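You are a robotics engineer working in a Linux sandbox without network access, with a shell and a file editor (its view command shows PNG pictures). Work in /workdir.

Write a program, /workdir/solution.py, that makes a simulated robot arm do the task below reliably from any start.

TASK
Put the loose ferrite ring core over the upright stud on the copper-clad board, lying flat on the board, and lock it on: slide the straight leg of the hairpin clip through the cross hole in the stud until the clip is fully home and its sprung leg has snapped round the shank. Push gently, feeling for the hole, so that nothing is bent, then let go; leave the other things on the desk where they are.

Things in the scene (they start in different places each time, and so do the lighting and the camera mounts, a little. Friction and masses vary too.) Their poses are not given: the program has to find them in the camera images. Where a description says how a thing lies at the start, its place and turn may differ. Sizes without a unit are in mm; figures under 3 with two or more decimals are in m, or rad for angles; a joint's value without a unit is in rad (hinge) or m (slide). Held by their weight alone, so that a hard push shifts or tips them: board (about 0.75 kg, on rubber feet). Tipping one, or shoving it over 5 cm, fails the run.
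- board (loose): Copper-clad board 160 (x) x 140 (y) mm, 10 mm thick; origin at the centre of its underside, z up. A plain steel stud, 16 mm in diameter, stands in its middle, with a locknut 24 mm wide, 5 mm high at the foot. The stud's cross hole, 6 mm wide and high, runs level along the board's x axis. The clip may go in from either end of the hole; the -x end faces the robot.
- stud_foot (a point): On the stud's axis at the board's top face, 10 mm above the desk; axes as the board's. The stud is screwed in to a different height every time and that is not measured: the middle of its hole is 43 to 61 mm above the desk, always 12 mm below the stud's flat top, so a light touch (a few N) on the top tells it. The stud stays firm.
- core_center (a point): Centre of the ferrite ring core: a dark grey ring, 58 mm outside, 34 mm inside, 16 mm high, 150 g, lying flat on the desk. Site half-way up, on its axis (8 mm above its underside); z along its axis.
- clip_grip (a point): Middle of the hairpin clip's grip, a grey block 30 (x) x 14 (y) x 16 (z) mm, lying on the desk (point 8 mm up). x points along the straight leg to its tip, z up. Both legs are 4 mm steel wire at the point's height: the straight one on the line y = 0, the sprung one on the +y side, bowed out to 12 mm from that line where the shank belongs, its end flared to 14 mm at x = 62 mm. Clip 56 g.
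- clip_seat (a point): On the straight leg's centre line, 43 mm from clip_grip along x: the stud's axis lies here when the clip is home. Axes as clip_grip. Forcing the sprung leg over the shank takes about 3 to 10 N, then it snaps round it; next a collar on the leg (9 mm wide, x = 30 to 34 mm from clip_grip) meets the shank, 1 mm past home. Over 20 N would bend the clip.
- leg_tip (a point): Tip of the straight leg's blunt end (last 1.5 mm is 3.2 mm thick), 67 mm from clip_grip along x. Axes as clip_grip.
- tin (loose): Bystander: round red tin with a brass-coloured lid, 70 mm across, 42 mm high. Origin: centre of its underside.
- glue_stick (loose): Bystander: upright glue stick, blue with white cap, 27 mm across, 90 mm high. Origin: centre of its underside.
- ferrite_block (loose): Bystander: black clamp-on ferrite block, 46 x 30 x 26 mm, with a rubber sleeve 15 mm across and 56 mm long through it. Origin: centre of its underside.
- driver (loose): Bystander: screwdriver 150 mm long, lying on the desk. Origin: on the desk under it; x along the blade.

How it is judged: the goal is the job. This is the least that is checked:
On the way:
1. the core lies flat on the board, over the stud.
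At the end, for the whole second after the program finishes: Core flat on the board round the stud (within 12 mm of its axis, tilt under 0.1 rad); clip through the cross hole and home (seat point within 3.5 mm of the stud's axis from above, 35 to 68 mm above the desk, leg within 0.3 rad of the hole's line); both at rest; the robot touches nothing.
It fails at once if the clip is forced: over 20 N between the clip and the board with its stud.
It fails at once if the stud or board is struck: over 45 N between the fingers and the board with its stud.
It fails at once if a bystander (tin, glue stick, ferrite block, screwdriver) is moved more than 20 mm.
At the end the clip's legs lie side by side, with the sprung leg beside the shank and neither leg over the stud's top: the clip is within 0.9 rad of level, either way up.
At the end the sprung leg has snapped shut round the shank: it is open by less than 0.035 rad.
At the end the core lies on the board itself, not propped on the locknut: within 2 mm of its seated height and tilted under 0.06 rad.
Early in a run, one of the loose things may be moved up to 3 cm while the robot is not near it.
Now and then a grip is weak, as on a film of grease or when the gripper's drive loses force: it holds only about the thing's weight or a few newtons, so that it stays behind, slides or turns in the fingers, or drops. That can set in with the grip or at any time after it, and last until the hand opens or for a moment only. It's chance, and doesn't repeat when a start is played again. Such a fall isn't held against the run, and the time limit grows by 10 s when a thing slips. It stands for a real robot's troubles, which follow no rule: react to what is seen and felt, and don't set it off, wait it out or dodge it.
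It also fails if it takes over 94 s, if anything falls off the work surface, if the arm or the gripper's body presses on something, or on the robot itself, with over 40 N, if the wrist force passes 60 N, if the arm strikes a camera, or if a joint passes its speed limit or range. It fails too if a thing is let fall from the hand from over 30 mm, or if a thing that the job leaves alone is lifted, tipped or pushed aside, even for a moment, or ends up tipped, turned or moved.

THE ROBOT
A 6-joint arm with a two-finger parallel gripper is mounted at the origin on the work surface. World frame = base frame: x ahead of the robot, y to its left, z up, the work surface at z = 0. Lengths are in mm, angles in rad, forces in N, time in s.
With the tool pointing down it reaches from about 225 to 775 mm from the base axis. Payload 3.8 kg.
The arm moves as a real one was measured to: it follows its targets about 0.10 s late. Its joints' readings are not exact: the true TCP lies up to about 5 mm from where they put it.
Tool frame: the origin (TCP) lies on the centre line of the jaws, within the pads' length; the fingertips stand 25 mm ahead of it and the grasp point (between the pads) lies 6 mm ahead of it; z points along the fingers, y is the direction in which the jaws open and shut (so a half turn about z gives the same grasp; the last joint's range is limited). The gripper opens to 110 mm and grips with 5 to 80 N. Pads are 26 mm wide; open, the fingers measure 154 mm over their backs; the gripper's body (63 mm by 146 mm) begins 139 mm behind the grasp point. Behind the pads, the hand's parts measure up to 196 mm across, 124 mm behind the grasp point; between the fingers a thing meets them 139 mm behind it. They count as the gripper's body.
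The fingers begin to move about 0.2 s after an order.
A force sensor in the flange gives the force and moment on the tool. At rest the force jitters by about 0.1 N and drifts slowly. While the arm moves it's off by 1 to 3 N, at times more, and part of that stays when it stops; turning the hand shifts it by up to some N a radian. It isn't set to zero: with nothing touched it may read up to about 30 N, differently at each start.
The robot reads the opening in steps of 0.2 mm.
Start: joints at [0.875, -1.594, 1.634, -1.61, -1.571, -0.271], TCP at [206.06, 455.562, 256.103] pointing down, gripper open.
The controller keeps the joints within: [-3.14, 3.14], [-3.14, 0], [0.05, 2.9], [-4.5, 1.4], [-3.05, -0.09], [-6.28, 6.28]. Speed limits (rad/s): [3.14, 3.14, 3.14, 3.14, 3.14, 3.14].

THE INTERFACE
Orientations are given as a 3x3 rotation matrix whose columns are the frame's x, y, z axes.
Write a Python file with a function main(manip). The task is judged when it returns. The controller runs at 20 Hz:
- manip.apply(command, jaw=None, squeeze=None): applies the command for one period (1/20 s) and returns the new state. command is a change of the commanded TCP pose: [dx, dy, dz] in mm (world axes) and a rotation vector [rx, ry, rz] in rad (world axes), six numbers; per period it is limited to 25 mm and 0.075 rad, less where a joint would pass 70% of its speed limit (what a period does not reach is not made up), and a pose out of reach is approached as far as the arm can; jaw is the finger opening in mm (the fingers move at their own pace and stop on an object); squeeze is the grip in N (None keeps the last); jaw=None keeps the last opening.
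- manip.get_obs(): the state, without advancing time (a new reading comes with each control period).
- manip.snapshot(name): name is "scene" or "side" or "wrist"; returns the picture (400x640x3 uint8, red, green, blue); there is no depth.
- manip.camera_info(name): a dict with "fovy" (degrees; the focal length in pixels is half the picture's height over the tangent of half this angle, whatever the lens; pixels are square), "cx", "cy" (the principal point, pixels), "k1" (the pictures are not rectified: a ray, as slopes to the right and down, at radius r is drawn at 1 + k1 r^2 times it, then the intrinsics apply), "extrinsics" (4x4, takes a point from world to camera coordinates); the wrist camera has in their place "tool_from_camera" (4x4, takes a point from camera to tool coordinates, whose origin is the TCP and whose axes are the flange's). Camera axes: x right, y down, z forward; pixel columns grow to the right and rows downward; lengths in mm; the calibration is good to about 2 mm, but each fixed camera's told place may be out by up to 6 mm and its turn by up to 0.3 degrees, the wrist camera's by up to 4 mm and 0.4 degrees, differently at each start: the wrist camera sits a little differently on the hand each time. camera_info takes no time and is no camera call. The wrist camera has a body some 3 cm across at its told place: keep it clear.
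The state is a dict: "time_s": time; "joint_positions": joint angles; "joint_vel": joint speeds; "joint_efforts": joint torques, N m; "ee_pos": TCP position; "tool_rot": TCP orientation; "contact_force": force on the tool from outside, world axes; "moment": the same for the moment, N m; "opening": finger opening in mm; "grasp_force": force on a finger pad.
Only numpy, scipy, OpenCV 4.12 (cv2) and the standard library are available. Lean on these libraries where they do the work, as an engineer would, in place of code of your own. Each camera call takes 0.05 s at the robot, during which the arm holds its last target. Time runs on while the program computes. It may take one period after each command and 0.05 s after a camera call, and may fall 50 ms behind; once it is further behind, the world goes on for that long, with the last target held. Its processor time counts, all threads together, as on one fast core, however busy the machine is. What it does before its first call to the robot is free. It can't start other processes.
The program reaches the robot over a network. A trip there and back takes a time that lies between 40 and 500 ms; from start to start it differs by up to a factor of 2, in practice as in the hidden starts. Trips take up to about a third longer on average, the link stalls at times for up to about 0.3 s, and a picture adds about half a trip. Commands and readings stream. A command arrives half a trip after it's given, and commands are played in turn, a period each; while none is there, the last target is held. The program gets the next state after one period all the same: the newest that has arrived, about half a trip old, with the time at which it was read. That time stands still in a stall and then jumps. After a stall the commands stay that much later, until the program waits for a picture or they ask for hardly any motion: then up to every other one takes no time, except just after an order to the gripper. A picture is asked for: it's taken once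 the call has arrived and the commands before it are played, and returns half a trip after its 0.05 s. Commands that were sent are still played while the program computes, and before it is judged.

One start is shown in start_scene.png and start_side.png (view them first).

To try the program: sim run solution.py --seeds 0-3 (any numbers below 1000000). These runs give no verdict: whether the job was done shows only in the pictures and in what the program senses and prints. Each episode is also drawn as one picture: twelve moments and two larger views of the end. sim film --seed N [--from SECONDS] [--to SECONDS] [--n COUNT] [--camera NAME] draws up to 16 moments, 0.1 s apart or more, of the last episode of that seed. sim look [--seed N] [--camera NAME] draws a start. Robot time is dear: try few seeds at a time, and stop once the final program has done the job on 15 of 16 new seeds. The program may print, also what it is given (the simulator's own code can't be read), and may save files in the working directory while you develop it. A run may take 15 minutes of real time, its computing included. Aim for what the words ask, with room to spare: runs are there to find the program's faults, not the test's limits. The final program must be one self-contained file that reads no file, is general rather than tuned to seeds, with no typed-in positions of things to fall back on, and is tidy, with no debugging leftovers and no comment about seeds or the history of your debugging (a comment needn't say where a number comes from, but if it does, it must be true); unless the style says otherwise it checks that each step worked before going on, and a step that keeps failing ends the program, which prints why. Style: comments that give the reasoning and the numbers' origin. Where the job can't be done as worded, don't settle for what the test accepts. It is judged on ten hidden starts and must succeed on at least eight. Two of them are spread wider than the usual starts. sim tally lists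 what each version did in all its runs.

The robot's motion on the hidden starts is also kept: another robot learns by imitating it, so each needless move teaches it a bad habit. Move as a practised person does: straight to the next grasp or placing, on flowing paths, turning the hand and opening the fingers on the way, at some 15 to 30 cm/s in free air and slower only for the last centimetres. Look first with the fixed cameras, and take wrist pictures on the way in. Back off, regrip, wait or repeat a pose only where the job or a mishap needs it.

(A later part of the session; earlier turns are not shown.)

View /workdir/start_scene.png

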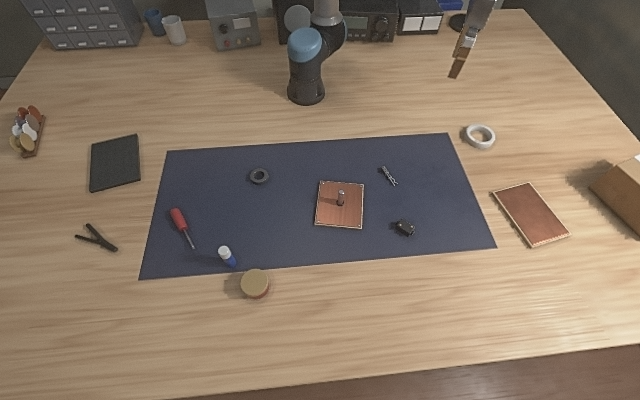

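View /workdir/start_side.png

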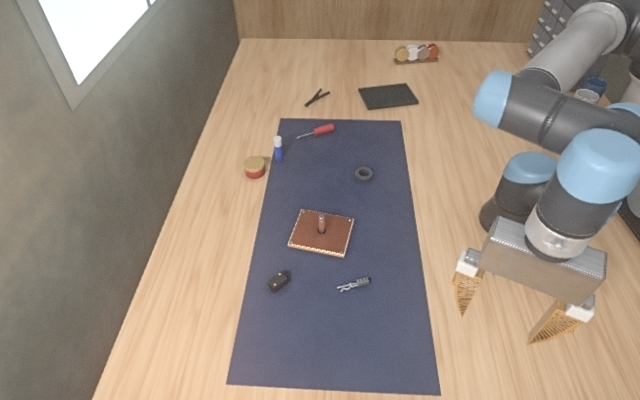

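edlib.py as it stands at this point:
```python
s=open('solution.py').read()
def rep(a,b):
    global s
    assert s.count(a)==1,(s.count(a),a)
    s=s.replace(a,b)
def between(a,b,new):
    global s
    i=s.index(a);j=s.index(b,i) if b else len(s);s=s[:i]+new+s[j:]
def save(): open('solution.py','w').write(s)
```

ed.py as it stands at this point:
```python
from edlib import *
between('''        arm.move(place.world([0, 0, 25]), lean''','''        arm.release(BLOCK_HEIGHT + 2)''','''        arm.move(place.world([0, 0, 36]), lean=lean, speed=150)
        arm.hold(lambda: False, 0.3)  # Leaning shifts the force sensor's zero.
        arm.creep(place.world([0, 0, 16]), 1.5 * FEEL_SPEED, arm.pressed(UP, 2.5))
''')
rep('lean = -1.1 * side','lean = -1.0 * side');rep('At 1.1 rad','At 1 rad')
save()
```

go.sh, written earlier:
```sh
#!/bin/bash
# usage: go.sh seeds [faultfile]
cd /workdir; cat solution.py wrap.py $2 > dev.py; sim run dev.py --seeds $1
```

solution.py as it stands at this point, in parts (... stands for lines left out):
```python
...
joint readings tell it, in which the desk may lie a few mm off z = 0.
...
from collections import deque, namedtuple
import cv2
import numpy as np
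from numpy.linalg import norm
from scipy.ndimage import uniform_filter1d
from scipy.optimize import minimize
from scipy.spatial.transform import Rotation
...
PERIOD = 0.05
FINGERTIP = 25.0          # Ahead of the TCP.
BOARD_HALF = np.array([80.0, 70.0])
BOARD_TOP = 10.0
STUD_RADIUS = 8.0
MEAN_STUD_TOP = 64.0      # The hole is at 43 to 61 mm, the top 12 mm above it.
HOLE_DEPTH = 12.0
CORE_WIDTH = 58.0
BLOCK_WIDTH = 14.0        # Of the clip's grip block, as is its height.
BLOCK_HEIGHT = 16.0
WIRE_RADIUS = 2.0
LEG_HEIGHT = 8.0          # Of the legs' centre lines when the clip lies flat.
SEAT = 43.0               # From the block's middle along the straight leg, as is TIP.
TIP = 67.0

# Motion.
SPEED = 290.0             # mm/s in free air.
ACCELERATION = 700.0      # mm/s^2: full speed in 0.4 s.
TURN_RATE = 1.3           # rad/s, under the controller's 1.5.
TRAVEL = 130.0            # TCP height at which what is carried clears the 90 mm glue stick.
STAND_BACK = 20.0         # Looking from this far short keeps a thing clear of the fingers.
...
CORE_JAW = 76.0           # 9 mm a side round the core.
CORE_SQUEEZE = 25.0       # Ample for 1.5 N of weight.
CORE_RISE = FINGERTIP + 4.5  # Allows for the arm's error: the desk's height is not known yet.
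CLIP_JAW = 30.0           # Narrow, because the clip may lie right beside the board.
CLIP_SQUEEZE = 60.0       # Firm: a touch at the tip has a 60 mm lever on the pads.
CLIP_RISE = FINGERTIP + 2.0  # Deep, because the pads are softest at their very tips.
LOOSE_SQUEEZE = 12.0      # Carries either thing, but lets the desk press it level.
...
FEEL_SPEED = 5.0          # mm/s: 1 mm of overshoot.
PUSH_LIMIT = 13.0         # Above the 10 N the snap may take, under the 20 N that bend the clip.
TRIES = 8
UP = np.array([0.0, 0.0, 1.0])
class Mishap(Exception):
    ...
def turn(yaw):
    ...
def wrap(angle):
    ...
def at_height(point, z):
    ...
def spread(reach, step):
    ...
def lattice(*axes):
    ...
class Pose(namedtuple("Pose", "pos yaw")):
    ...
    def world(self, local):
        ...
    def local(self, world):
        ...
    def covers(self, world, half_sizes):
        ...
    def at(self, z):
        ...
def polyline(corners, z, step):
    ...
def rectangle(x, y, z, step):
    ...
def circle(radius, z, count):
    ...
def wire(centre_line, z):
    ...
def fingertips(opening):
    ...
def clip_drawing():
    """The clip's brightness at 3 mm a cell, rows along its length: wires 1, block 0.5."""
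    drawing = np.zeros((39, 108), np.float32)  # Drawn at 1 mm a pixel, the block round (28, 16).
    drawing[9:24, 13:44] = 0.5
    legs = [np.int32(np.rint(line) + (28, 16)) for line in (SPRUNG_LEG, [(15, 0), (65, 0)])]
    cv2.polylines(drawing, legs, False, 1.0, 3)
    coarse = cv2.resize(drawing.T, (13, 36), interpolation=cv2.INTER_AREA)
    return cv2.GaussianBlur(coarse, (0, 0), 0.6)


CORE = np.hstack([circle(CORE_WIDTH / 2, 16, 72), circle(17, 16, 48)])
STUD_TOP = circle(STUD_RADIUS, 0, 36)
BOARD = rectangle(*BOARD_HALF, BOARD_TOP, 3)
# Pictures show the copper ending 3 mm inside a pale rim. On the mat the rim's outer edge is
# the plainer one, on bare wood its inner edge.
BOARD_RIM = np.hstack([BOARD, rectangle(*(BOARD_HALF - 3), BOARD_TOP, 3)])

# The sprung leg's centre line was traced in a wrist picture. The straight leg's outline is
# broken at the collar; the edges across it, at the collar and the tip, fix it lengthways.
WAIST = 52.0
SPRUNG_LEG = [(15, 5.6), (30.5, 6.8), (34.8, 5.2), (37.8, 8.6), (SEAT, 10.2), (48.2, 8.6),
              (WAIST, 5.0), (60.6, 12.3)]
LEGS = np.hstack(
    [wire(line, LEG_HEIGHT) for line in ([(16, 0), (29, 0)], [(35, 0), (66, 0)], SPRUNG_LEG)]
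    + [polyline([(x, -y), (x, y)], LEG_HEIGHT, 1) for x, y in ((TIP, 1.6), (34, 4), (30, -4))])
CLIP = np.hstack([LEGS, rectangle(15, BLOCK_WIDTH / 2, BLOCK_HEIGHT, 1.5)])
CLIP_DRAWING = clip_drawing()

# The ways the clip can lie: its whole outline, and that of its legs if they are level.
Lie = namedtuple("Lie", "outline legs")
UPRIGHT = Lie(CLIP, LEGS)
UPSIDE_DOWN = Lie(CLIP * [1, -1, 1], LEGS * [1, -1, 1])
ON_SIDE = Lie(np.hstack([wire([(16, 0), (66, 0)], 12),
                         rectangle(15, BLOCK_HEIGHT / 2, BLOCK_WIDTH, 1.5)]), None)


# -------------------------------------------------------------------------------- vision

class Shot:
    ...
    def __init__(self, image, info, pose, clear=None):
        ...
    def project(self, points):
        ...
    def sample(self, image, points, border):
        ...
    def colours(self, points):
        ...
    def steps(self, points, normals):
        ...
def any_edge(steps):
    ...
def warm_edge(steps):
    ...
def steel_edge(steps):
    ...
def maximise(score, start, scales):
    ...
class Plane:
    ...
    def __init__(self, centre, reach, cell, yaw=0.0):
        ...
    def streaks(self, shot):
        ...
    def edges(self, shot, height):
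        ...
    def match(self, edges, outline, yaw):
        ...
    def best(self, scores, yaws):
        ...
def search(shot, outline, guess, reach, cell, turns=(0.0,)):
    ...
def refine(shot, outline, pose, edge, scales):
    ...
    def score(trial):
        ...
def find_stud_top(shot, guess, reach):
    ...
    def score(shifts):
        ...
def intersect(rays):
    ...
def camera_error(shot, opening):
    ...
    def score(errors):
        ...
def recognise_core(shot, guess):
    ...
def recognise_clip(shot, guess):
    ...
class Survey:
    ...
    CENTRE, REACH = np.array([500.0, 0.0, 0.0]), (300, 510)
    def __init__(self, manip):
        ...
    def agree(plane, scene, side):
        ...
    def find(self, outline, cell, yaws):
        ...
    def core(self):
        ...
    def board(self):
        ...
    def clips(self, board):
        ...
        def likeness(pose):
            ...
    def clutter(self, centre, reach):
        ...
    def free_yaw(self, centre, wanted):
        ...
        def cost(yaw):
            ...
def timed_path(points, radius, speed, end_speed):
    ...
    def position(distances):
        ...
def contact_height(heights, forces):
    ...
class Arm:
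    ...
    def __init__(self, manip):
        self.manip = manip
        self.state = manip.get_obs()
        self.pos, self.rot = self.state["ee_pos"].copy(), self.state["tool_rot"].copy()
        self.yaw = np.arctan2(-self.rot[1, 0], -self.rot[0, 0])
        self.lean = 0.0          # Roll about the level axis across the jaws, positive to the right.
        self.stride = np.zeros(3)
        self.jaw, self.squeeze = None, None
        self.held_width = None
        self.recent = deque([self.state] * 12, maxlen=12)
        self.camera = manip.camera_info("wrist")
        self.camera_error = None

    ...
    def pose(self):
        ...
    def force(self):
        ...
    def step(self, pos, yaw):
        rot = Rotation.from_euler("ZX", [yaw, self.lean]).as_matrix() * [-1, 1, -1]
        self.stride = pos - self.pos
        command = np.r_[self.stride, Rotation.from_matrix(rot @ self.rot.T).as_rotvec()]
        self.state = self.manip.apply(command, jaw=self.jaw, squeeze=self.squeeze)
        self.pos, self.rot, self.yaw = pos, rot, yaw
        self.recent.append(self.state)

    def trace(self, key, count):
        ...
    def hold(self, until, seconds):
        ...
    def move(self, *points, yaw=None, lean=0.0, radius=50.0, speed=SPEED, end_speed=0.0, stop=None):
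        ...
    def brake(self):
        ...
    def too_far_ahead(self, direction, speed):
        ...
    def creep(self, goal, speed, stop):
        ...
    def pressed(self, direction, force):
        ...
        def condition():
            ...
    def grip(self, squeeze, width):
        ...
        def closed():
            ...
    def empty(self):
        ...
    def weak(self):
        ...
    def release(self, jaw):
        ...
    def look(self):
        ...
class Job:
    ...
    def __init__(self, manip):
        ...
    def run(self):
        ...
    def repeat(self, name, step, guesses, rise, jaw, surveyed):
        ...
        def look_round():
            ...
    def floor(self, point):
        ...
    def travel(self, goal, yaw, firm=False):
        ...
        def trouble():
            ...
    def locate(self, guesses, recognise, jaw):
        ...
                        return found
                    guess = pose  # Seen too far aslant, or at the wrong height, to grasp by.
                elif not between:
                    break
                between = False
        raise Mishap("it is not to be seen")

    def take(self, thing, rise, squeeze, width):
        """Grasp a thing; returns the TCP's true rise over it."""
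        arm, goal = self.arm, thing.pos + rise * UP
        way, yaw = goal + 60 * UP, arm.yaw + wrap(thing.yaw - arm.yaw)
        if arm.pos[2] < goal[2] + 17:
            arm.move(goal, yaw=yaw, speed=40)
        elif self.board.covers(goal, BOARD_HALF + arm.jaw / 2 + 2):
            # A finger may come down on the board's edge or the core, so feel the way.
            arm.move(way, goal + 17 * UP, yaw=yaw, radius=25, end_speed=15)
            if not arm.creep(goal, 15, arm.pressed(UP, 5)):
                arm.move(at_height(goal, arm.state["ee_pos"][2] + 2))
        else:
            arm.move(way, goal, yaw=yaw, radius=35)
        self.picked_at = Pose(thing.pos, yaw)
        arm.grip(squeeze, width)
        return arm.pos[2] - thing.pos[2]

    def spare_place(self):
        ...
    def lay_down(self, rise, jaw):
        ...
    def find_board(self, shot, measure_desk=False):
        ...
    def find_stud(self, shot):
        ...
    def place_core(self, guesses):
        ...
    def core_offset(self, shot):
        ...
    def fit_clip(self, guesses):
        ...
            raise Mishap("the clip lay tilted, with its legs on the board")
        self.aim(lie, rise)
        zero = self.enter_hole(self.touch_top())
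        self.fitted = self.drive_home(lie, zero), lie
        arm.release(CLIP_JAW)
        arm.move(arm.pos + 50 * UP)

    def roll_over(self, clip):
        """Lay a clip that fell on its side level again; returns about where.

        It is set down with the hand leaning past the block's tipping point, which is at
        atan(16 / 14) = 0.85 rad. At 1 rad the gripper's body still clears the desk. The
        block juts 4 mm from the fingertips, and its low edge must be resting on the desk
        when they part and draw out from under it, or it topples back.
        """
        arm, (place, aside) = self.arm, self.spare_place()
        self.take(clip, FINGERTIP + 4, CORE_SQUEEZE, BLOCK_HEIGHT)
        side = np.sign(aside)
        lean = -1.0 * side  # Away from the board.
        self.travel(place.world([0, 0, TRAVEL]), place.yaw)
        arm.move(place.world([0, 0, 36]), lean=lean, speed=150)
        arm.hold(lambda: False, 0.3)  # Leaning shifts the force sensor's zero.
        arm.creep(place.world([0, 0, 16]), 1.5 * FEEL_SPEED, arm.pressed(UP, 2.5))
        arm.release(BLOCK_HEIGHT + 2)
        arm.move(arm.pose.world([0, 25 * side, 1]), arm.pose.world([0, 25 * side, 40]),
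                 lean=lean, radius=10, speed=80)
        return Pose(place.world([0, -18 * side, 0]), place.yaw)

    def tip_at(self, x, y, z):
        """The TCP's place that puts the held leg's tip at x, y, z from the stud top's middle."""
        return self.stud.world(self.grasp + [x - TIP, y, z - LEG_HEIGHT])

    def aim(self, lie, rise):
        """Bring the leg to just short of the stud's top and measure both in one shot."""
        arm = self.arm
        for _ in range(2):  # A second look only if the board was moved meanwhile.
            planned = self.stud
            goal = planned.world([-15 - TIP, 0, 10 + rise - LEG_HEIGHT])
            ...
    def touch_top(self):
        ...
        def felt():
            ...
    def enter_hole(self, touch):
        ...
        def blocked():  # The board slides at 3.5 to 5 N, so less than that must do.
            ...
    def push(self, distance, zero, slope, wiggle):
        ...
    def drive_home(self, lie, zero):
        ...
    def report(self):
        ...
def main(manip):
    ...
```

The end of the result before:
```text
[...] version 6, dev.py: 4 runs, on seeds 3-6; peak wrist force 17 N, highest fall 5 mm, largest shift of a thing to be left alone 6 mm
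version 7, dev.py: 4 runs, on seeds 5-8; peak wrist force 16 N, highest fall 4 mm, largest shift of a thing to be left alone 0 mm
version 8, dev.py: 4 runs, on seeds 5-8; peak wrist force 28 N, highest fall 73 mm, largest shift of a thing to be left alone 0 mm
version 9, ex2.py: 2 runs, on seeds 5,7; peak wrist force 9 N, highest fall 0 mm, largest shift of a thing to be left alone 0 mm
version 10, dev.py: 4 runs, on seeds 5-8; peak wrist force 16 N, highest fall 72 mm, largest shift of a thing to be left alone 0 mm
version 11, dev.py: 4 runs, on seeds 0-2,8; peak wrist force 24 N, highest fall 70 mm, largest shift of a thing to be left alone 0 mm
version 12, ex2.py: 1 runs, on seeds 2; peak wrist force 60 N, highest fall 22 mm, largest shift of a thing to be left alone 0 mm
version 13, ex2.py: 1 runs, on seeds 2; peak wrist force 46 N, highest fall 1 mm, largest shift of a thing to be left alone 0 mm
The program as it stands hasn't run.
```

```bash
cd /workdir && grep -n "def spare_place" -A 14 solution.py; cat t5.py | head -40; ls d r pics | head -80; cat off.py
```

View /workdir/start_scene.png

```text
780:    def spare_place(self):
781-        """The barest bit of desk between robot and board, and its bearing from the board's."""
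782-        places = []
783-        for aside in (-0.4, 0.4, -0.7, 0.7):
784-            bearing = np.arctan2(self.board.pos[1], self.board.pos[0]) + aside
785-            place = Pose(turn(bearing) @ [340, 0, self.board.pos[2]], bearing)
786-            clutter = self.survey.clutter(place.world([25, 0, 0]), 70)[1].mean()
787-            places.append((clutter + 0.02 * abs(aside), place, aside))
788-        return min(places, key=lambda item: item[0])[1:]
789-
790-    def lay_down(self, rise, jaw):
791-        """Put down what is badly held: back where it was if the hand has hardly left there."""
792-        arm, place = self.arm, self.picked_at
793-        if not place.covers(arm.pos, 30) or self.board.covers(place.pos, BOARD_HALF + TIP):
794-            place = self.spare_place()[0]
from solution import *
import pickle,glob,time
np.set_printoptions(precision=2,suppress=True,linewidth=200)
class M:
    def __init__(s,D):s.D=D
    def camera_info(s,n):return s.D[n+'_i']
    def snapshot(s,n):return s.D[n]
ob=Plane.best
sc=[]
def best(s,a,b):
    r=ob(s,a,b);sc.append(r[1]);return r
Plane.best=best
for f in sorted(glob.glob('d/p*')):
    sc.clear();t=time.process_time();s=Survey(M(pickle.load(open(f,'rb'))));b=s.board();c=s.core();t1=time.process_time();k=s.clips(b);t2=time.process_time()
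    print(f[2:5],b.pos[:2],round(b.yaw,2),c.pos[:2],round(s.free_yaw(c.pos,b.yaw)-b.yaw,2),k[0].pos[:2],round(k[0].yaw,2),k[1].pos[:2],np.array(sc),np.diff([t,t1,t2]))
d:
ex.pkl
p00.pkl
p01.pkl
p03_3093.pkl
p04_3091.pkl
p05_3094.pkl
p06_3095.pkl
p07_3653.pkl
p08_3650.pkl
p09_3648.pkl
p10_3657.pkl
p11_4204.pkl
p12_4210.pkl
p13_4207.pkl
p14_4213.pkl
p15_4692.pkl
p16_4768.pkl
p17_4763.pkl
p18_4766.pkl
p19_5096.pkl
p20_5319.pkl
p21_5322.pkl
p22_5325.pkl

pics:
film_26_0.png
film_26_1.png
film_26_2.png
film_30_0.png
film_30_1.png
film_30_2.png
film_30_3.png
film_34_3.png
film_34_4.png
film_34_5.png
film_34_6.png
film_38_5.png
film_38_6.png
film_38_7.png
film_38_8.png
film_3_0.png
film_42_5.png
film_42_6.png
film_42_7.png
film_42_8.png
film_44_5.png
film_44_7.png
film_48_5.png
film_48_6.png
film_48_7.png
film_48_8.png
film_52_0.png
film_52_1.png
film_52_2.png
film_52_8.png
film_53_2.png
film_54_2.png
look_1.png
look_2.png
look_3.png
look_4.png
look_5.png
look_6.png
look_7.png
look_8.png
look_9.png
m.png
m2.png
p0.png
p1.png
part_0_3.png
part_1_6.png
part_2_1.png
part_3_2.png

r:
10391.pkl
11525.pkl
12539.pkl
from solution import *
import pickle
np.set_printoptions(precision=2,suppress=True,linewidth=200)
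def load(k):
    L,P,T=pickle.load(open('r/%s.pkl'%k,'rb'));W=[p for p in P if p[0]=='wrist']
    info=W[0][2];M=np.array(info['tool_from_camera']);e=camera_error(Shot(W[0][1],info,M),W[0][3]['opening']);M[:3,3]+=e;S=[]
    for _,im,_,o in W:
        t=np.eye(4);t[:3,:3]=o['tool_rot'];t[:3,3]=o['ee_pos'];s=Shot(im,info,t@M);s.o=o;s.raw=im;s.hand=Pose(o['ee_pos'],np.arctan2(-t[1,0],-t[0,0]));S.append(s)
    return S,L,T
def draw(s,pts,c,half=50,k=5):
    u=np.rint(s.project(c)).astype(int)-half;im=cv2.warpAffine(s.raw,np.array([[k,0,-u[0]*k],[0,k,-u[1]*k]],float),(2*half*k,)*2,flags=cv2.INTER_CUBIC)
    for p in s.project(pts):cv2.circle(im,tuple(np.rint((p-u)*k).astype(int).tolist()),1,(0,255,0),-1)
    return im
```

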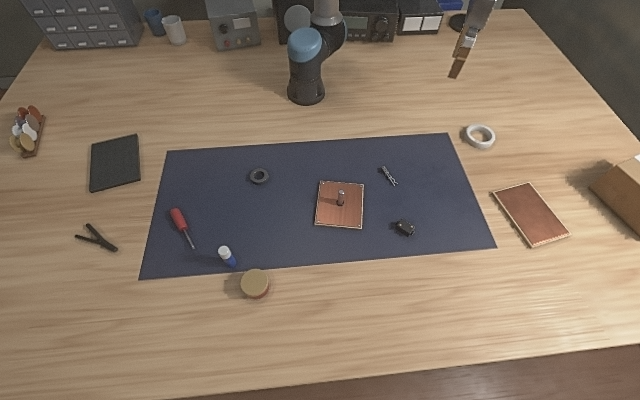

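```bash
cd /workdir && cp solution.py sol_v13.py && cat > ed.py <<'E'
from edlib import *
rep('''self.lean = 0.0          # Roll about the level axis across the jaws, positive to the right.''','''self.lean = 0.0          # About the jaws' axis; positive lifts the camera's side.''')
rep('''Rotation.from_euler("ZX", [yaw, self.lean])''','''Rotation.from_euler("ZY", [yaw, -self.lean])''')
between('    def roll_over(','    def tip_at(','''    def roll_over(self, clip):
        """Lay a clip that fell on its side level again, on bare desk; returns about where.

        Held end to end, it rolls as the hand leans, and no finger gets under it. The block
        tips at atan(16 / 14) = 0.85 rad, and at 1.05 the gripper's body still clears the desk.
        """
        arm, (place, aside) = self.arm, self.spare_place()
        length, side, lean = TIP + 15, np.sign(aside), 1.05
        arm.jaw = CLIP_JAW
        self.take(clip, CLIP_RISE, CORE_SQUEEZE, BLOCK_HEIGHT)
        self.travel(place.world([0, 0, CLIP_RISE + 1]), place.yaw)
        arm.release(length + 20)
        # The hand will lean away from the board. With the clip 8 mm off the pads' middle,
        # towards their low corner, the block then meets the desk 3 mm before that corner.
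        hand = Pose(place.world([TIP - length / 2, -8 * side, 0]), place.yaw - side * np.pi / 2)
        arm.move(arm.pos + 25 * UP)
        arm.move(hand.world([0, 0, CLIP_RISE + 25]), yaw=hand.yaw)
        self.take(hand, CLIP_RISE, LOOSE_SQUEEZE, length)
        arm.move(hand.world([0, 0, CLIP_RISE + 12]))
        arm.move(hand.world([0, 0, CLIP_RISE + 6]), lean=lean)
        arm.creep(hand.world([0, 0, CLIP_RISE - 2]), FEEL_SPEED, arm.pressed(UP, 2))
        arm.release(length + 20)
        arm.move(arm.pos + 40 * UP, lean=lean)
        return Pose(place.world([0, -22 * side, 0]), place.yaw)

''')
save()
E
python3 ed.py; cat > exm.py <<'E'

def main(m):
    J=Job(m);a=J.arm;J.board=J.board.at(2.)
    g=J.survey.clips(J.board)[0].at(2.)
    a.jaw=76;J.travel(g.at(TRAVEL).world([-20,0,0]),g.yaw);a.hold(lambda:False,.3);a.look()
    np.set_printoptions(precision=1,suppress=True,linewidth=200)
    rel=a.release
    def release(j):
        o=a.state['opening'];rel(j)
        if a.lean: print('   open',o,'z',a.trace('ee_pos',12)[:,2]-2);F=a.trace('contact_force',12)[:,2];print('   F',F-F[0],'q',a.state['joint_positions'])
    a.release=release
    name=lambda l:['up','down','side'][[l is x for x in(UPRIGHT,UPSIDE_DOWN,ON_SIDE)].index(True)]
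    for s in (-1,-1,1,1):
        c,l=J.locate([g],recognise_clip,30);print(round(a.state['time_s'],1),name(l),g.local(c.pos),round(c.yaw-g.yaw,2),'next',s)
        b=np.arctan2(J.board.pos[1],J.board.pos[0])+.4*s
        J.spare_place=lambda:(Pose(turn(b)@[340,0,2],b),s)
        try: g=J.roll_over(c)
        except Mishap as e: print(e);g=Pose(a.pos,a.yaw)
    c,l=J.locate([g],recognise_clip,30);print(round(a.state['time_s'],1),name(l),g.local(c.pos))
E
cat solution.py exm.py > ex2.py; sim run ex2.py --seeds 2
```

```text
seed 2: ran (71.76 s, 2.85 s of it while the program computed)
  peaks (forces smoothed over 0.04 s; joint_speed as a share of its limit): {'wrist_N': 5.11, 'joint_speed': 0.69}
  printed:
    4.2 up [ 5.1 -4.1  0. ] 0.06 next -1
       open 77.586 z [26.9 26.6 26.4 26.1 25.9 25.6 25.4 25.2 25.1 25.  25.  25. ]
       F [ 0.  -0.1 -0.1  0.3  0.4 -0.1 -0.1 -0.2  0.5  0.8  0.5  0.5] q [-1.2 -1.3  2.2 -1.5 -1.  -2.8]
    18.4 side [32.1 -0.2  0. ] 0.05 next -1
       open 77.586 z [26.7 26.5 26.2 26.  25.7 25.5 25.3 25.2 25.1 25.1 25.1 25. ]
       F [ 0.  -0.2 -0.6 -0.2  0.2  2.2  4.3  4.7  5.1  5.6  0.9 -0.1] q [-1.2 -1.3  2.2 -1.5 -1.  -2.8]
    33.0 down [33.5 -0.2  0. ] 0.04 next 1
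       open 77.586 z [26.7 26.4 26.2 25.9 25.7 25.4 25.2 25.  24.9 24.9 24.9 24.9]
       F [ 0.  -0.2  0.1  0.3  0.2  0.2 -0.4 -0.5 -0.3 -0.5 -0.3 -0.3] q [ 0.8 -1.2  2.3 -2.1 -2.5  2.2]
    52.3 side [-13.7   4.5   0. ] 3.11 next 1
       open 77.586 z [26.7 26.5 26.2 26.  25.8 25.5 25.2 25.  24.9 24.9 24.9 24.9]
       F [ 0.   0.  -0.1  0.1  0.1 -0.1 -0.4  0.1  0.6  0.7  0.3  0.3] q [ 0.8 -1.2  2.3 -2.1 -2.5  2.2]
    70.3 down [1.8 6.5 0. ]
seed 2 drawn, picture: /workdir/pics/film_55_2.png
1 run
```

```bash
cd /workdir && sim film --seed 2 --from 8 --to 19 --n 16 --camera wrist; sim film --seed 2 --from 37 --to 53 --n 16 --camera wrist
```

View /workdir/pics/film_55_2.png

```text
picture: /workdir/pics/part_4_2.png
picture: /workdir/pics/part_5_2.png
```

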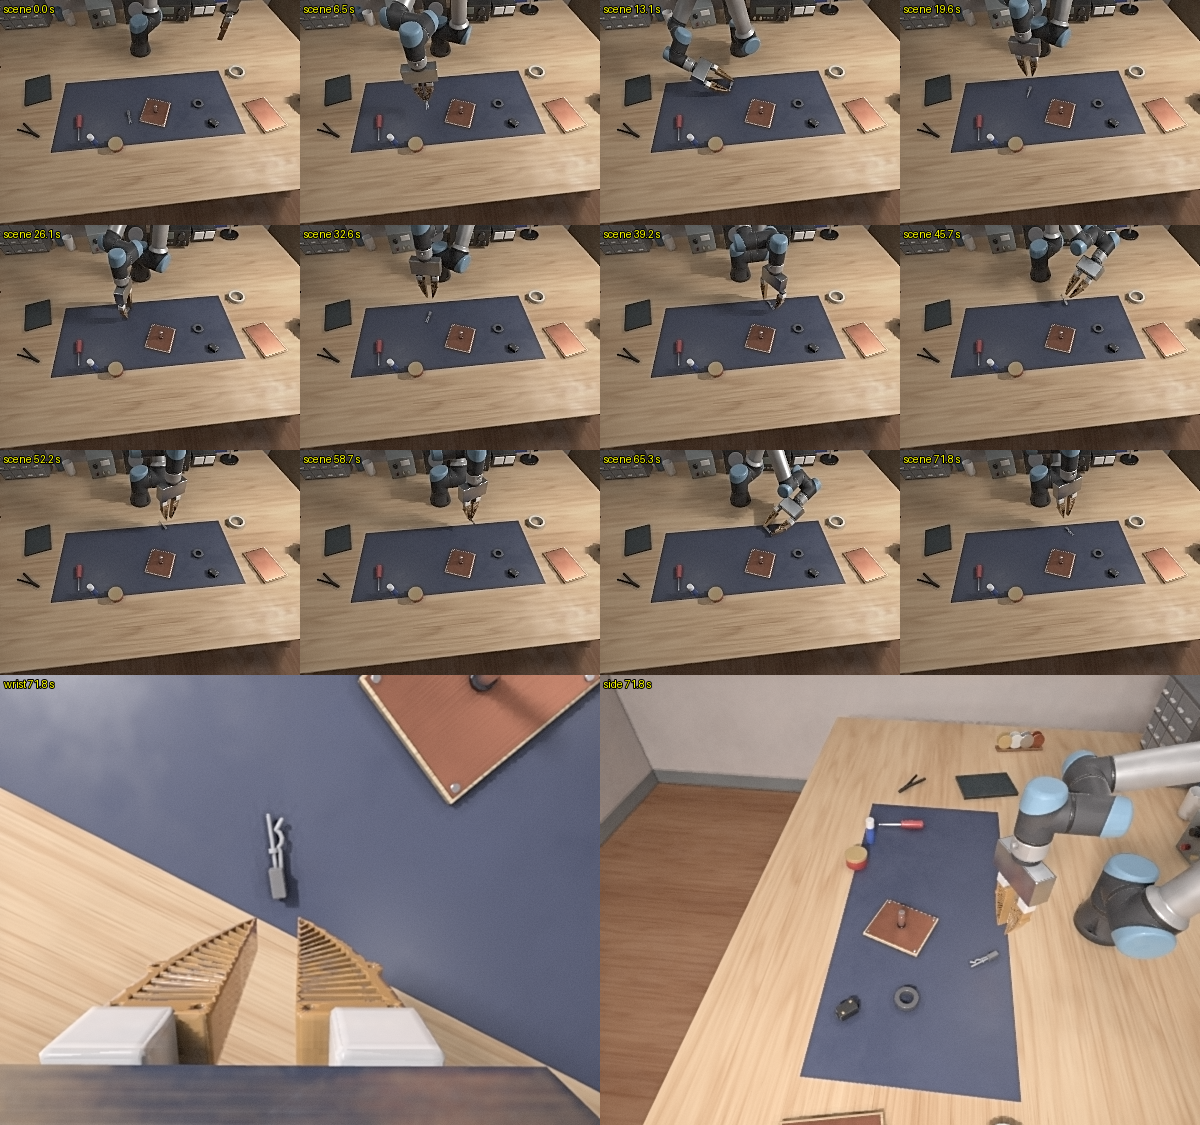

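View /workdir/pics/part_4_2.png

View /workdir/pics/part_5_2.png

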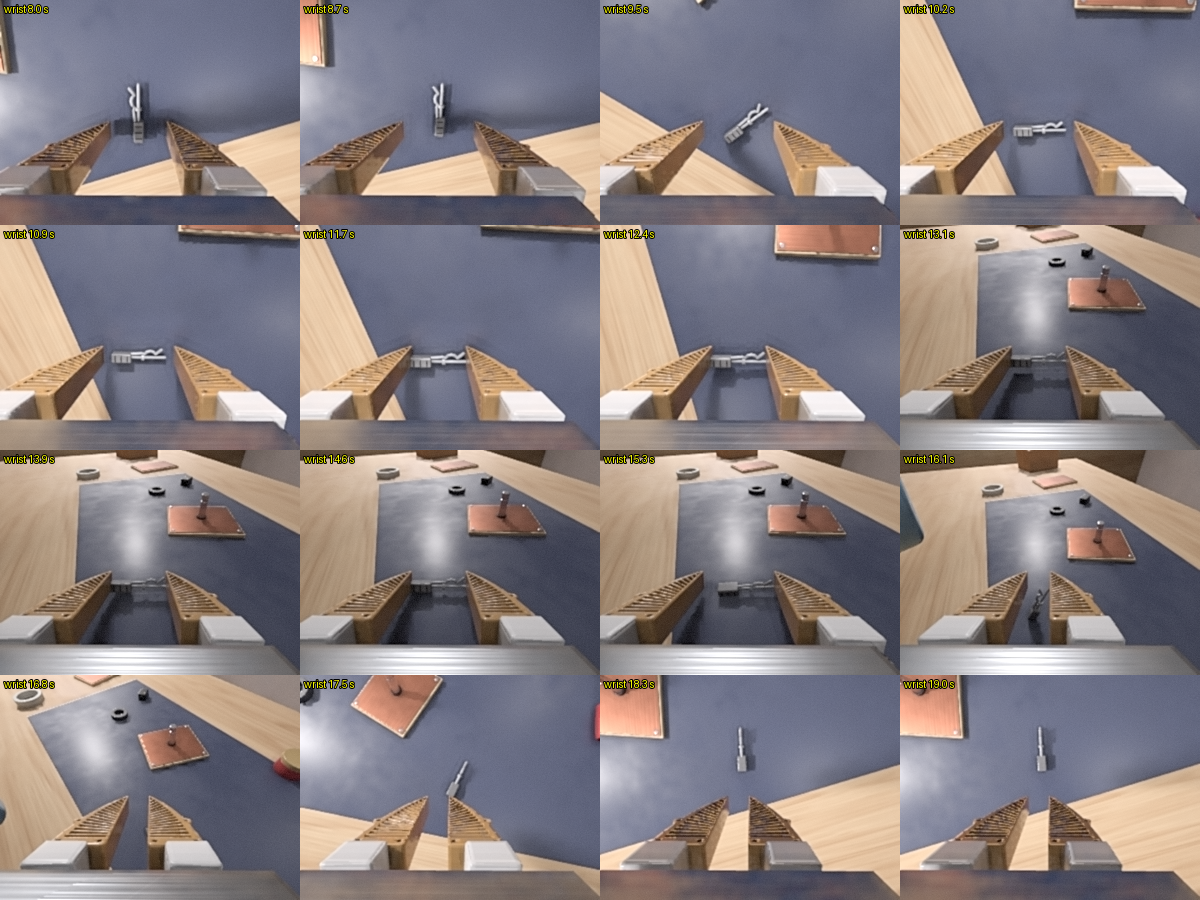

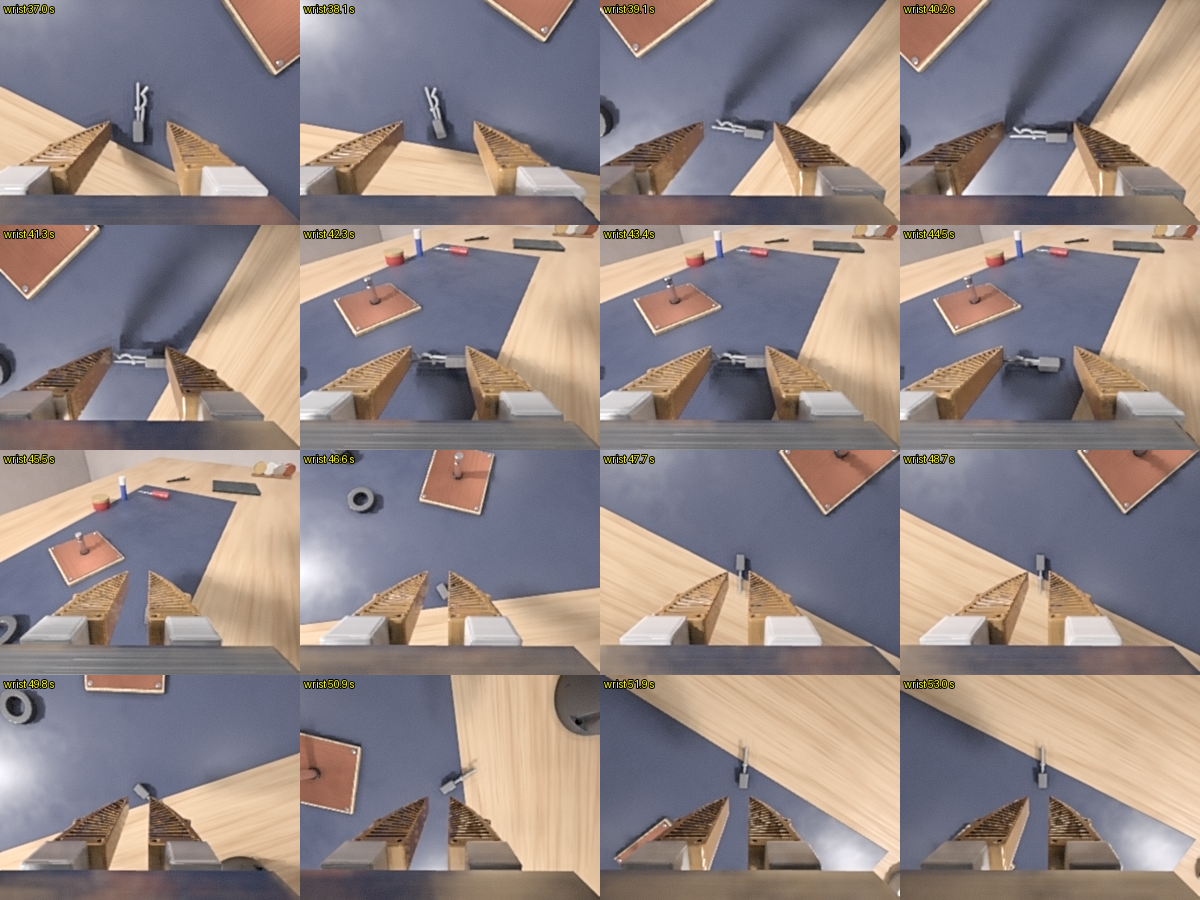

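```bash
cd /workdir && cat > ed.py <<'E'
from edlib import *
between('''        arm.move(arm.pos + 25 * UP)
''','    def tip_at(','''        goal = hand.pos + CLIP_RISE * UP
        arm.move(arm.pos + 45 * UP, goal + 45 * UP, goal, yaw=hand.yaw, radius=12)
        arm.grip(5.0, length)  # The lightest grip: at 12 N the leg's tip sticks in the pad.
        arm.move(goal + 10 * UP)
        arm.move(goal + 5 * UP, lean=lean)
        arm.creep(goal - 3 * UP, FEEL_SPEED, arm.pressed(UP, 2))
        arm.release(length + 20)
        arm.move(arm.pose.world([-25, 0, 3]), arm.pose.world([-25, 0, 70]), radius=15)
        return Pose(place.world([0, -22 * side, 0]), place.yaw)

''')
rep('''        arm.jaw = CLIP_JAW
        self.take(clip, CLIP_RISE, CORE_SQUEEZE''','''        self.take(clip, CLIP_RISE, CORE_SQUEEZE''')
save()
E
python3 ed.py; cat solution.py exm.py > ex2.py; sim run ex2.py --seeds 9
```

```text
seed 9: ran (54.57 s, 2.83 s of it while the program computed)
  peaks (forces smoothed over 0.04 s; joint_speed as a share of its limit): {'wrist_N': 4.38, 'joint_speed': 0.45}
  printed:
    4.2 up [11.4  3.3  0. ] -0.06 next -1
    it slipped out of the fingers
    7.0 up [  10.4    4.  -124.1] 0.01 next -1
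       open 75.077 z [25.8 25.6 25.3 25.1 24.8 24.6 24.4 24.2 24.2 24.2 24.1 24. ]
       F [0.  0.1 0.3 1.2 2.2 3.2 4.  4.6 4.9 4.9 1.  0.9] q [-1.2 -1.3  2.2 -1.5 -1.  -2.8]
    21.3 side [ 39.  -15.3   0. ] -0.42 next 1
       open 75.077 z [26.  25.8 25.6 25.3 25.1 24.9 24.7 24.6 24.5 24.5 24.5 24.3]
       F [ 0.  -0.1  0.6  1.3  2.2  3.1  4.1  4.5  4.8  5.   0.3  0.4] q [ 0.8 -1.2  2.3 -2.1 -2.5  2.2]
    37.1 up [39.1 16.5  0. ] 0.52 next 1
       open 74.691 z [25.8 25.5 25.3 25.  24.8 24.6 24.3 24.2 24.1 24.1 24.1 24. ]
       F [0.  0.2 0.2 0.2 0.1 0.8 1.9 2.3 2.4 2.6 1.  0.7] q [ 0.8 -1.2  2.3 -2.1 -2.5  2.2]
    52.4 side [37.3 17.5  0. ]
seed 9 drawn, picture: /workdir/pics/film_56_9.png
1 run
```

```bash
cd /workdir && cat > ed.py <<'E'
from edlib import *
between('    def roll_over(','    def tip_at(','''    def roll_over(self, clip):
        """Lay a clip that fell on its side level again, on bare desk; returns about where.

        Held by the block's end faces, it rolls as the hand leans, and no finger gets under
        it. It tips at atan(16 / 14) = 0.85 rad; at 1.1 the gripper's body still clears the desk.
        """
        arm, (place, aside) = self.arm, self.spare_place()
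        self.take(clip, CLIP_RISE, CORE_SQUEEZE, BLOCK_HEIGHT)
        self.travel(place.world([0, 0, CLIP_RISE + 1]), place.yaw)
        jaw = BLOCK_LENGTH + 10  # Any wider, a finger would meet the collar.
        arm.release(jaw)
        arm.move(arm.pos + 25 * UP)
        # The 26 mm pads pass 1.7 mm beside the wires and hold a 4 mm strip of each face.
        # The hand stands on the board's side of the clip, and leans over it the other way.
        side = np.sign(aside)
        hand = Pose(place.world([0, -16.7 * side, 0]), place.yaw - side * np.pi / 2)
        self.take(hand, CLIP_RISE, CORE_SQUEEZE, BLOCK_LENGTH, feel=True)
        # Leaning, the block's lowest edge hangs up to 37 mm below the TCP, and in the end 34.
        arm.move(hand.world([0, 0, 43]))
        arm.move(hand.world([0, 0, 38]), lean=1.1)
        arm.creep(hand.world([0, 0, 31]), FEEL_SPEED, arm.pressed(UP, 2))
        arm.release(jaw)
        arm.move(arm.pos + 60 * UP)
        return Pose(place.world([0, -24 * side, 0]), place.yaw)

''')
rep('''BLOCK_WIDTH = 14.0        # Of the clip's grip block, as is its height.
''','''BLOCK_LENGTH = 30.0       # Of the clip's grip block, as are its width and height.
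BLOCK_WIDTH = 14.0
''')
rep("def take(self, thing, rise, squeeze, width):","def take(self, thing, rise, squeeze, width, feel=False):")
rep('''        elif self.board.covers(goal, BOARD_HALF + arm.jaw / 2 + 2):
            # A finger may come down on the board's edge or the core, so feel the way.''','''        elif feel or self.board.covers(goal, BOARD_HALF + arm.jaw / 2 + 2):
            # A finger may come down on something, such as the board's edge or the core.''')
s2=None
save()
E
python3 ed.py; sed -i 's/rectangle(15, BLOCK/rectangle(BLOCK_LENGTH \/ 2, BLOCK/' solution.py; grep -n "BLOCK_LENGTH" solution.py; cat solution.py exm.py > ex2.py; sim run ex2.py --seeds 10
```

```text
35:BLOCK_LENGTH = 30.0       # Of the clip's grip block, as are its width and height.
182:CLIP = np.hstack([LEGS, rectangle(BLOCK_LENGTH / 2, BLOCK_WIDTH / 2, BLOCK_HEIGHT, 1.5)])
190:                         rectangle(BLOCK_LENGTH / 2, BLOCK_HEIGHT / 2, BLOCK_WIDTH, 1.5)]), None)
892:        jaw = BLOCK_LENGTH + 10  # Any wider, a finger would meet the collar.
899:        self.take(hand, CLIP_RISE, CORE_SQUEEZE, BLOCK_LENGTH, feel=True)
seed 10: stopped at 14.02 s: the program stopped with an error, or used up its computing time (14.02 s, 1.2 s of it while the program computed)
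  peaks (forces smoothed over 0.04 s; joint_speed as a share of its limit): {'wrist_N': 1.98, 'joint_speed': 0.38}
  printed:
    Traceback (most recent call last):
      File "/workdir/ex2.py", line 1083, in main
        c,l=J.locate([g],recognise_clip,30);print(round(a.state['time_s'],1),name(l),g.local(c.pos),round(c.yaw-g.yaw,2),'next',s)
            ~~~~~~~~^^^^^^^^^^^^^^^^^^^^^^^
      File "/workdir/ex2.py", line 762, in locate
        raise Mishap("it is not to be seen")
    program.Mishap: it is not to be seen
    2.7 up [ 1.3 -0.8  0. ] -0.01 next -1
    the fingers closed to 18 mm on a thing 30 mm wide
seed 10 drawn, picture: /workdir/pics/film_57_10.png
1 run
```

```bash
cd /workdir && sim film --seed 10 --from 6.5 --to 12.5 --n 16 --camera wrist
```

```text
picture: /workdir/pics/part_6_10.png
```

View /workdir/pics/part_6_10.png

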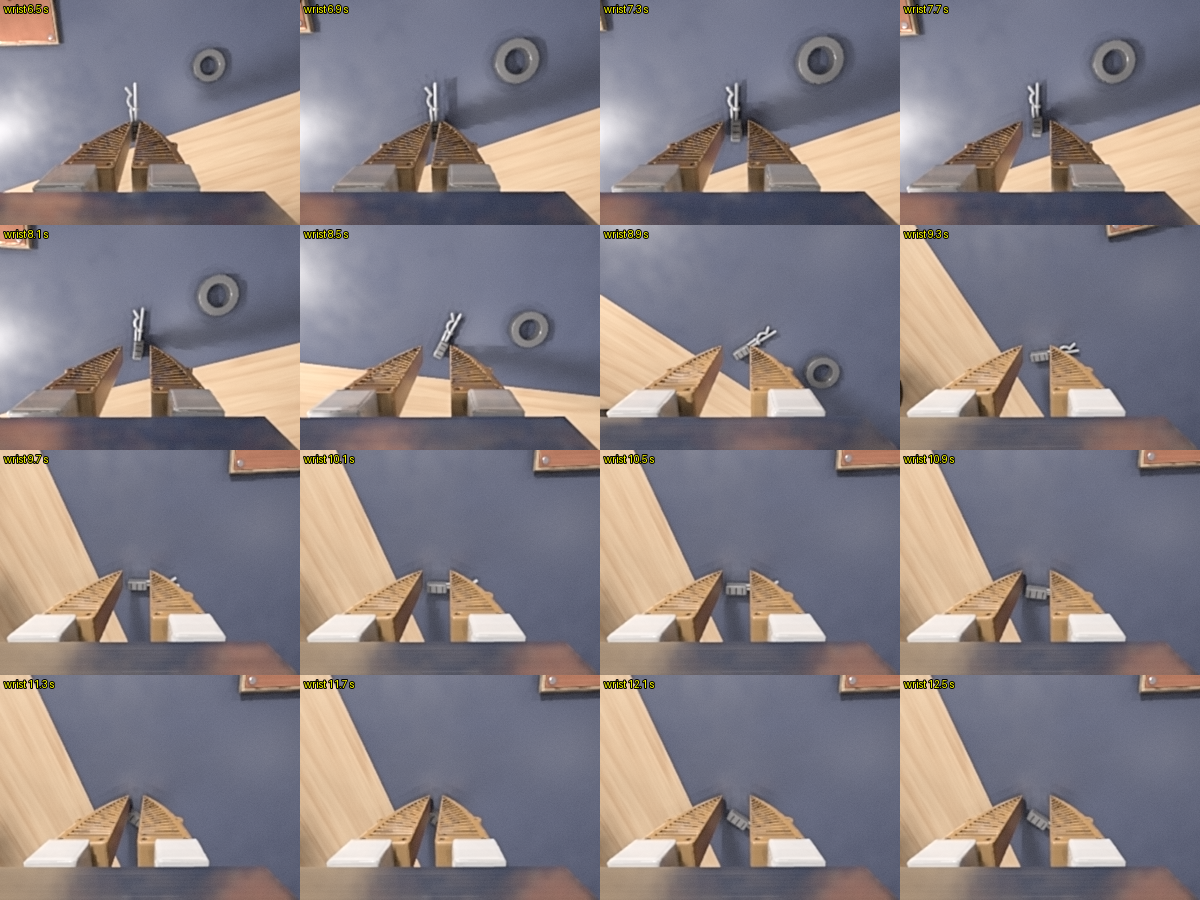

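```bash
cd /workdir && cat > exm.py <<'E'

def tip(self,clip,side):
    arm=self.arm;length=82
    self.take(clip, CLIP_RISE, CORE_SQUEEZE, BLOCK_HEIGHT);place=self.spare_place()[0]
    self.travel(place.world([0, 0, CLIP_RISE + 1]), place.yaw)
    arm.release(102)
    hand = Pose(place.world([26, -8 * side, 0]), place.yaw - side * np.pi / 2);goal = hand.pos + CLIP_RISE * UP
    arm.move(arm.pos + 45 * UP, goal + 45 * UP, goal, yaw=hand.yaw, radius=12)
    arm.grip(12.0, length);arm.move(goal + 10 * UP);arm.move(goal + 1 * UP, lean=1.05);arm.release(102)
    arm.move(arm.pos + 40 * UP,lean=1.05);arm.move(arm.pos+30*UP)
    return Pose(place.world([20, -22 * side, 0]), place.yaw)
def main(m):
    J=Job(m);a=J.arm;J.board=J.board.at(2.)
    g=J.survey.clips(J.board)[0].at(2.)
    a.jaw=76;J.travel(g.at(TRAVEL).world([-20,0,0]),g.yaw);a.hold(lambda:False,.3);a.look()
    np.set_printoptions(precision=1,suppress=True,linewidth=200)
    rel=a.release
    def release(j):
        o=a.state['opening'];rel(j)
        if a.lean>1.07: print('   open',o,'z',a.trace('ee_pos',12)[:,2]-2);F=a.trace('contact_force',12)[:,2];print('   F',F-F[0],'q',a.state['joint_positions'])
    a.release=release
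    name=lambda l:['up','down','side'][[l is x for x in(UPRIGHT,UPSIDE_DOWN,ON_SIDE)].index(True)]
    for i in range(6):
        c,l=J.locate([g,Pose(g.world([-100,0,0]),g.yaw)],recognise_clip,30);print(round(a.state['time_s'],1),name(l),g.local(c.pos),round(c.yaw-g.yaw,2))
        if a.state['time_s']>78:break
        s=-1 if l is UPRIGHT else 1 if l is UPSIDE_DOWN else s
        b=np.arctan2(J.board.pos[1],J.board.pos[0])+.4*s
        J.spare_place=lambda:(Pose(turn(b)@[340,0,2],b),s)
        try: g=J.roll_over(c) if l is ON_SIDE else tip(J,c,s)
        except Mishap as e: print(e);g=Pose(a.pos,a.yaw)
    else: c,l=J.locate([g],recognise_clip,30);print(round(a.state['time_s'],1),name(l),g.local(c.pos))
E
cat solution.py exm.py > ex2.py; sim run ex2.py --seeds 11
```

```text
seed 11: ran (88.07 s, 2.89 s of it while the program computed)
  peaks (forces smoothed over 0.04 s; joint_speed as a share of its limit): {'wrist_N': 10.76, 'joint_speed': 0.42}
  printed:
    2.7 up [7.4 2.9 0. ] 0.02
    15.8 side [17.9 -4.   0. ] -0.19
       open 25.862 z [33.  32.8 32.5 32.3 32.1 31.9 31.8 31.7 31.6 31.6 31.6 31.3]
       F [ 0.   0.1  0.2  1.   3.1  6.2  8.8 10.3 10.9 11.1  1.   0.5] q [-1.4 -1.3  2.2 -1.5 -1.  -2.8]
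    31.0 down [-0.4  2.   0. ] 0.05
    43.8 side [22.7  5.9  0. ] 0.23
       open 25.862 z [33.  32.8 32.5 32.3 32.1 31.9 31.7 31.6 31.6 31.6 31.6 31.3]
       F [ 0.  -0.1  0.1  1.   2.6  4.3  6.1  7.5  7.8  7.9  0.9  0.4] q [ 0.7 -1.3  2.3 -2.  -2.6  2.2]
    59.0 up [ 3.4 -1.7  0. ] -0.04
    71.5 side [17.9 -4.1  0. ] -0.17
       open 25.862 z [33.  32.8 32.5 32.3 32.1 31.9 31.8 31.7 31.6 31.6 31.6 31.3]
       F [ 0.  -0.2 -0.1  0.8  3.6  5.9  8.4 10.  10.7 10.8  0.7 -0.2] q [-1.4 -1.3  2.2 -1.5 -1.  -2.8]
    86.7 down [-0.3  2.1  0. ]
seed 11 drawn, picture: /workdir/pics/film_58_11.png
1 run
```

```bash
cd /workdir && ./go.sh 0,2,8 f3.py
```

```text
seed 0: ran (33.08 s, 0.94 s of it while the program computed)
  peaks (forces smoothed over 0.04 s; joint_speed as a share of its limit): {'wrist_N': 13.46, 'joint_speed': 0.31}
  printed:
          camera_error [-2.3   0.02 -0.43] | core 0.92 [ 541.18 -206.62    0.  ]@-0.400
      5.3 take open 55.4
          board 0.73 | stud_top 6.67 [-0.95 -0.2 ] | board 0.55 | core_offset 0.56 [-1.05  2.87] | stud_top 7.68 [-1.81 -2.28]
      9.9 place_core 0.57 [573.86  46.26   2.95]@-0.411 top 68.8 land -1.0
          clip 0.73 48 [514.19 293.42   2.95]@0.443 up
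     13.2 take open 11.4
     14.4 FAULT drop [501.49 117.71 129.58]
          board 0.91 | stud_top 9.27 [-0.54 -0.81]
     15.2 aim 0.23 [-4.2  -1.29 27.  ]
     15.2 Mishap in fitting the clip: the clip has slid or turned in the fingers.
          clip 0.73 48 [478.58 108.86   2.95]@-0.502 down
     17.6 take open 11.4
     17.6 Mishap in fitting the clip: the clip lay tilted, with its legs on the board.
          lay_down  | clip 0.66 48 [ 325.06 -107.05    2.95]@-0.323 down
     21.5 take open 11.2
          board 0.95 | stud_top 9.19 [-0.35 -0.82]
     23.6 aim 0.56 [-0.1  -0.02 27.  ]
          touch_top 3.76 2.48 | enter_hole 0 0
     26.7 FAULT weak [515.16  73.64  80.52]
          push 21.50 24.01 | board 0.60 | stud_top 7.01 [-0.43 -0.51]
     30.4 drive_home 0 -2.97 -0.10 0.43 board [-0.04  0.85]
          board 0.70 | stud_top 6.54 [-0.17 -0.4 ]
     31.7 Done: the core is seated and the clip is home.
     31.7 report 0.48 [44.75  0.77]
     31.7 key 9518
seed 2: ran (48.11 s, 1.53 s of it while the program computed)
  peaks (forces smoothed over 0.04 s; joint_speed as a share of its limit): {'wrist_N': 20.4, 'joint_speed': 0.4}
  printed:
          camera_error [-2.75 -0.21 -2.71] | core 0.94 [515.16 299.75   0.  ]@-0.400
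      4.5 take open 54.4
          board 0.70 | stud_top 6.39 [-0.52  0.59] | board 0.56 | core_offset 0.58 [1.16 2.27] | stud_top 6.54 [-0.61 -1.4 ]
      9.3 place_core 0.53 [552.86  75.83   3.12]@-0.351 top 66.5 land -1.8
          clip 0.73 48 [ 539.25 -103.23    3.12]@0.062 up
     12.6 take open 11.4
          board 0.92 | stud_top 8.75 [-0.43 -0.25]
     14.6 aim 0.64 [ 1.06  0.05 27.  ]
          touch_top 1.36 2.52
     17.0 FAULT drop [479.59 104.11  81.14]
          enter_hole 0 0
     17.8 Mishap in fitting the clip: the grip gave way at the hole.
          clip 0.58 120 [455.94 137.24   3.12]@-0.542 side
     21.1 take open 13.9
     27.7 take open 25.1
          roll_over  | clip 0.71 48 [333.97 -65.1    3.12]@-0.354 up
     36.7 take open 11.2
          board 0.93 | stud_top 8.80 [-0.55 -0.29]
     38.7 aim 0.68 [ 0.45 -0.01 27.  ]
          touch_top 2.11 2.73 | enter_hole 0 0 | push 21.50 21.50 | board 0.59 | stud_top 5.09 [-0.36 -0.28]
     45.3 drive_home 0 -0.44 0.45 0.55 board [-0.06  0.83]
          board 0.70 | stud_top 3.59 [2.31 2.77]
     46.7 Done: the core is seated and the clip is home.
     46.7 report 0.48 [44.42  1.42]
     46.7 key 7362
seed 8: ran (46.04 s, 1.59 s of it while the program computed)
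  peaks (forces smoothed over 0.04 s; joint_speed as a share of its limit): {'wrist_N': 15.88, 'joint_speed': 0.41}
  printed:
          camera_error [-0.67 -1.99  0.65] | core 0.92 [ 489.61 -114.84    0.  ]@0.300
      5.3 take open 54.8
          board 0.69 | stud_top 7.12 [-1.22  1.31] | board 0.56 | core_offset 0.60 [-0.58  2.13] | stud_top 4.60 [-2.67 -0.81]
      9.6 place_core 0.56 [548.51 111.08   0.57]@0.276 top 71.9 land -1.0
          clip 0.69 48 [359.79 405.94   0.57]@0.048 up
     13.2 take open 11.4
          board 0.90 | stud_top 10.00 [-0.63  0.46]
     15.6 aim 0.69 [-0.16 -0.15 27.  ]
     15.6 FAULT drop [469.61  88.73 101.43]
          touch_top 6.50 0.66
     16.2 Mishap in fitting the clip: the leg gave way on the stud's top.
          clip 0.57 120 [460.01  53.81   0.57]@0.782 side
     19.7 take open 13.9
     26.4 take open 26.1
          roll_over  | clip 0.74 48 [337.77 -42.48   0.57]@-0.184 down
     34.9 take open 11.4
          board 0.91 | stud_top 10.10 [-0.69  0.51]
     36.6 aim 0.69 [ 0.08  0.02 27.  ]
          touch_top 1.73 3.28 | enter_hole 0 0 | push 21.50 22.56 | board 0.59 | stud_top 7.45 [-0.65  0.66]
     43.4 drive_home 0 -0.66 0.08 0.56 board [-0.89 -0.67]
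          board 0.70 | stud_top 7.39 [-0.2   0.55]
     44.7 Done: the core is seated and the clip is home.
     44.7 report 0.51 [43.5   0.66]
     44.7 key 7321
seed 0 drawn, picture: /workdir/pics/film_61_0.png
seed 2 drawn, picture: /workdir/pics/film_61_2.png
seed 8 drawn, picture: /workdir/pics/film_61_8.png
3 run
```

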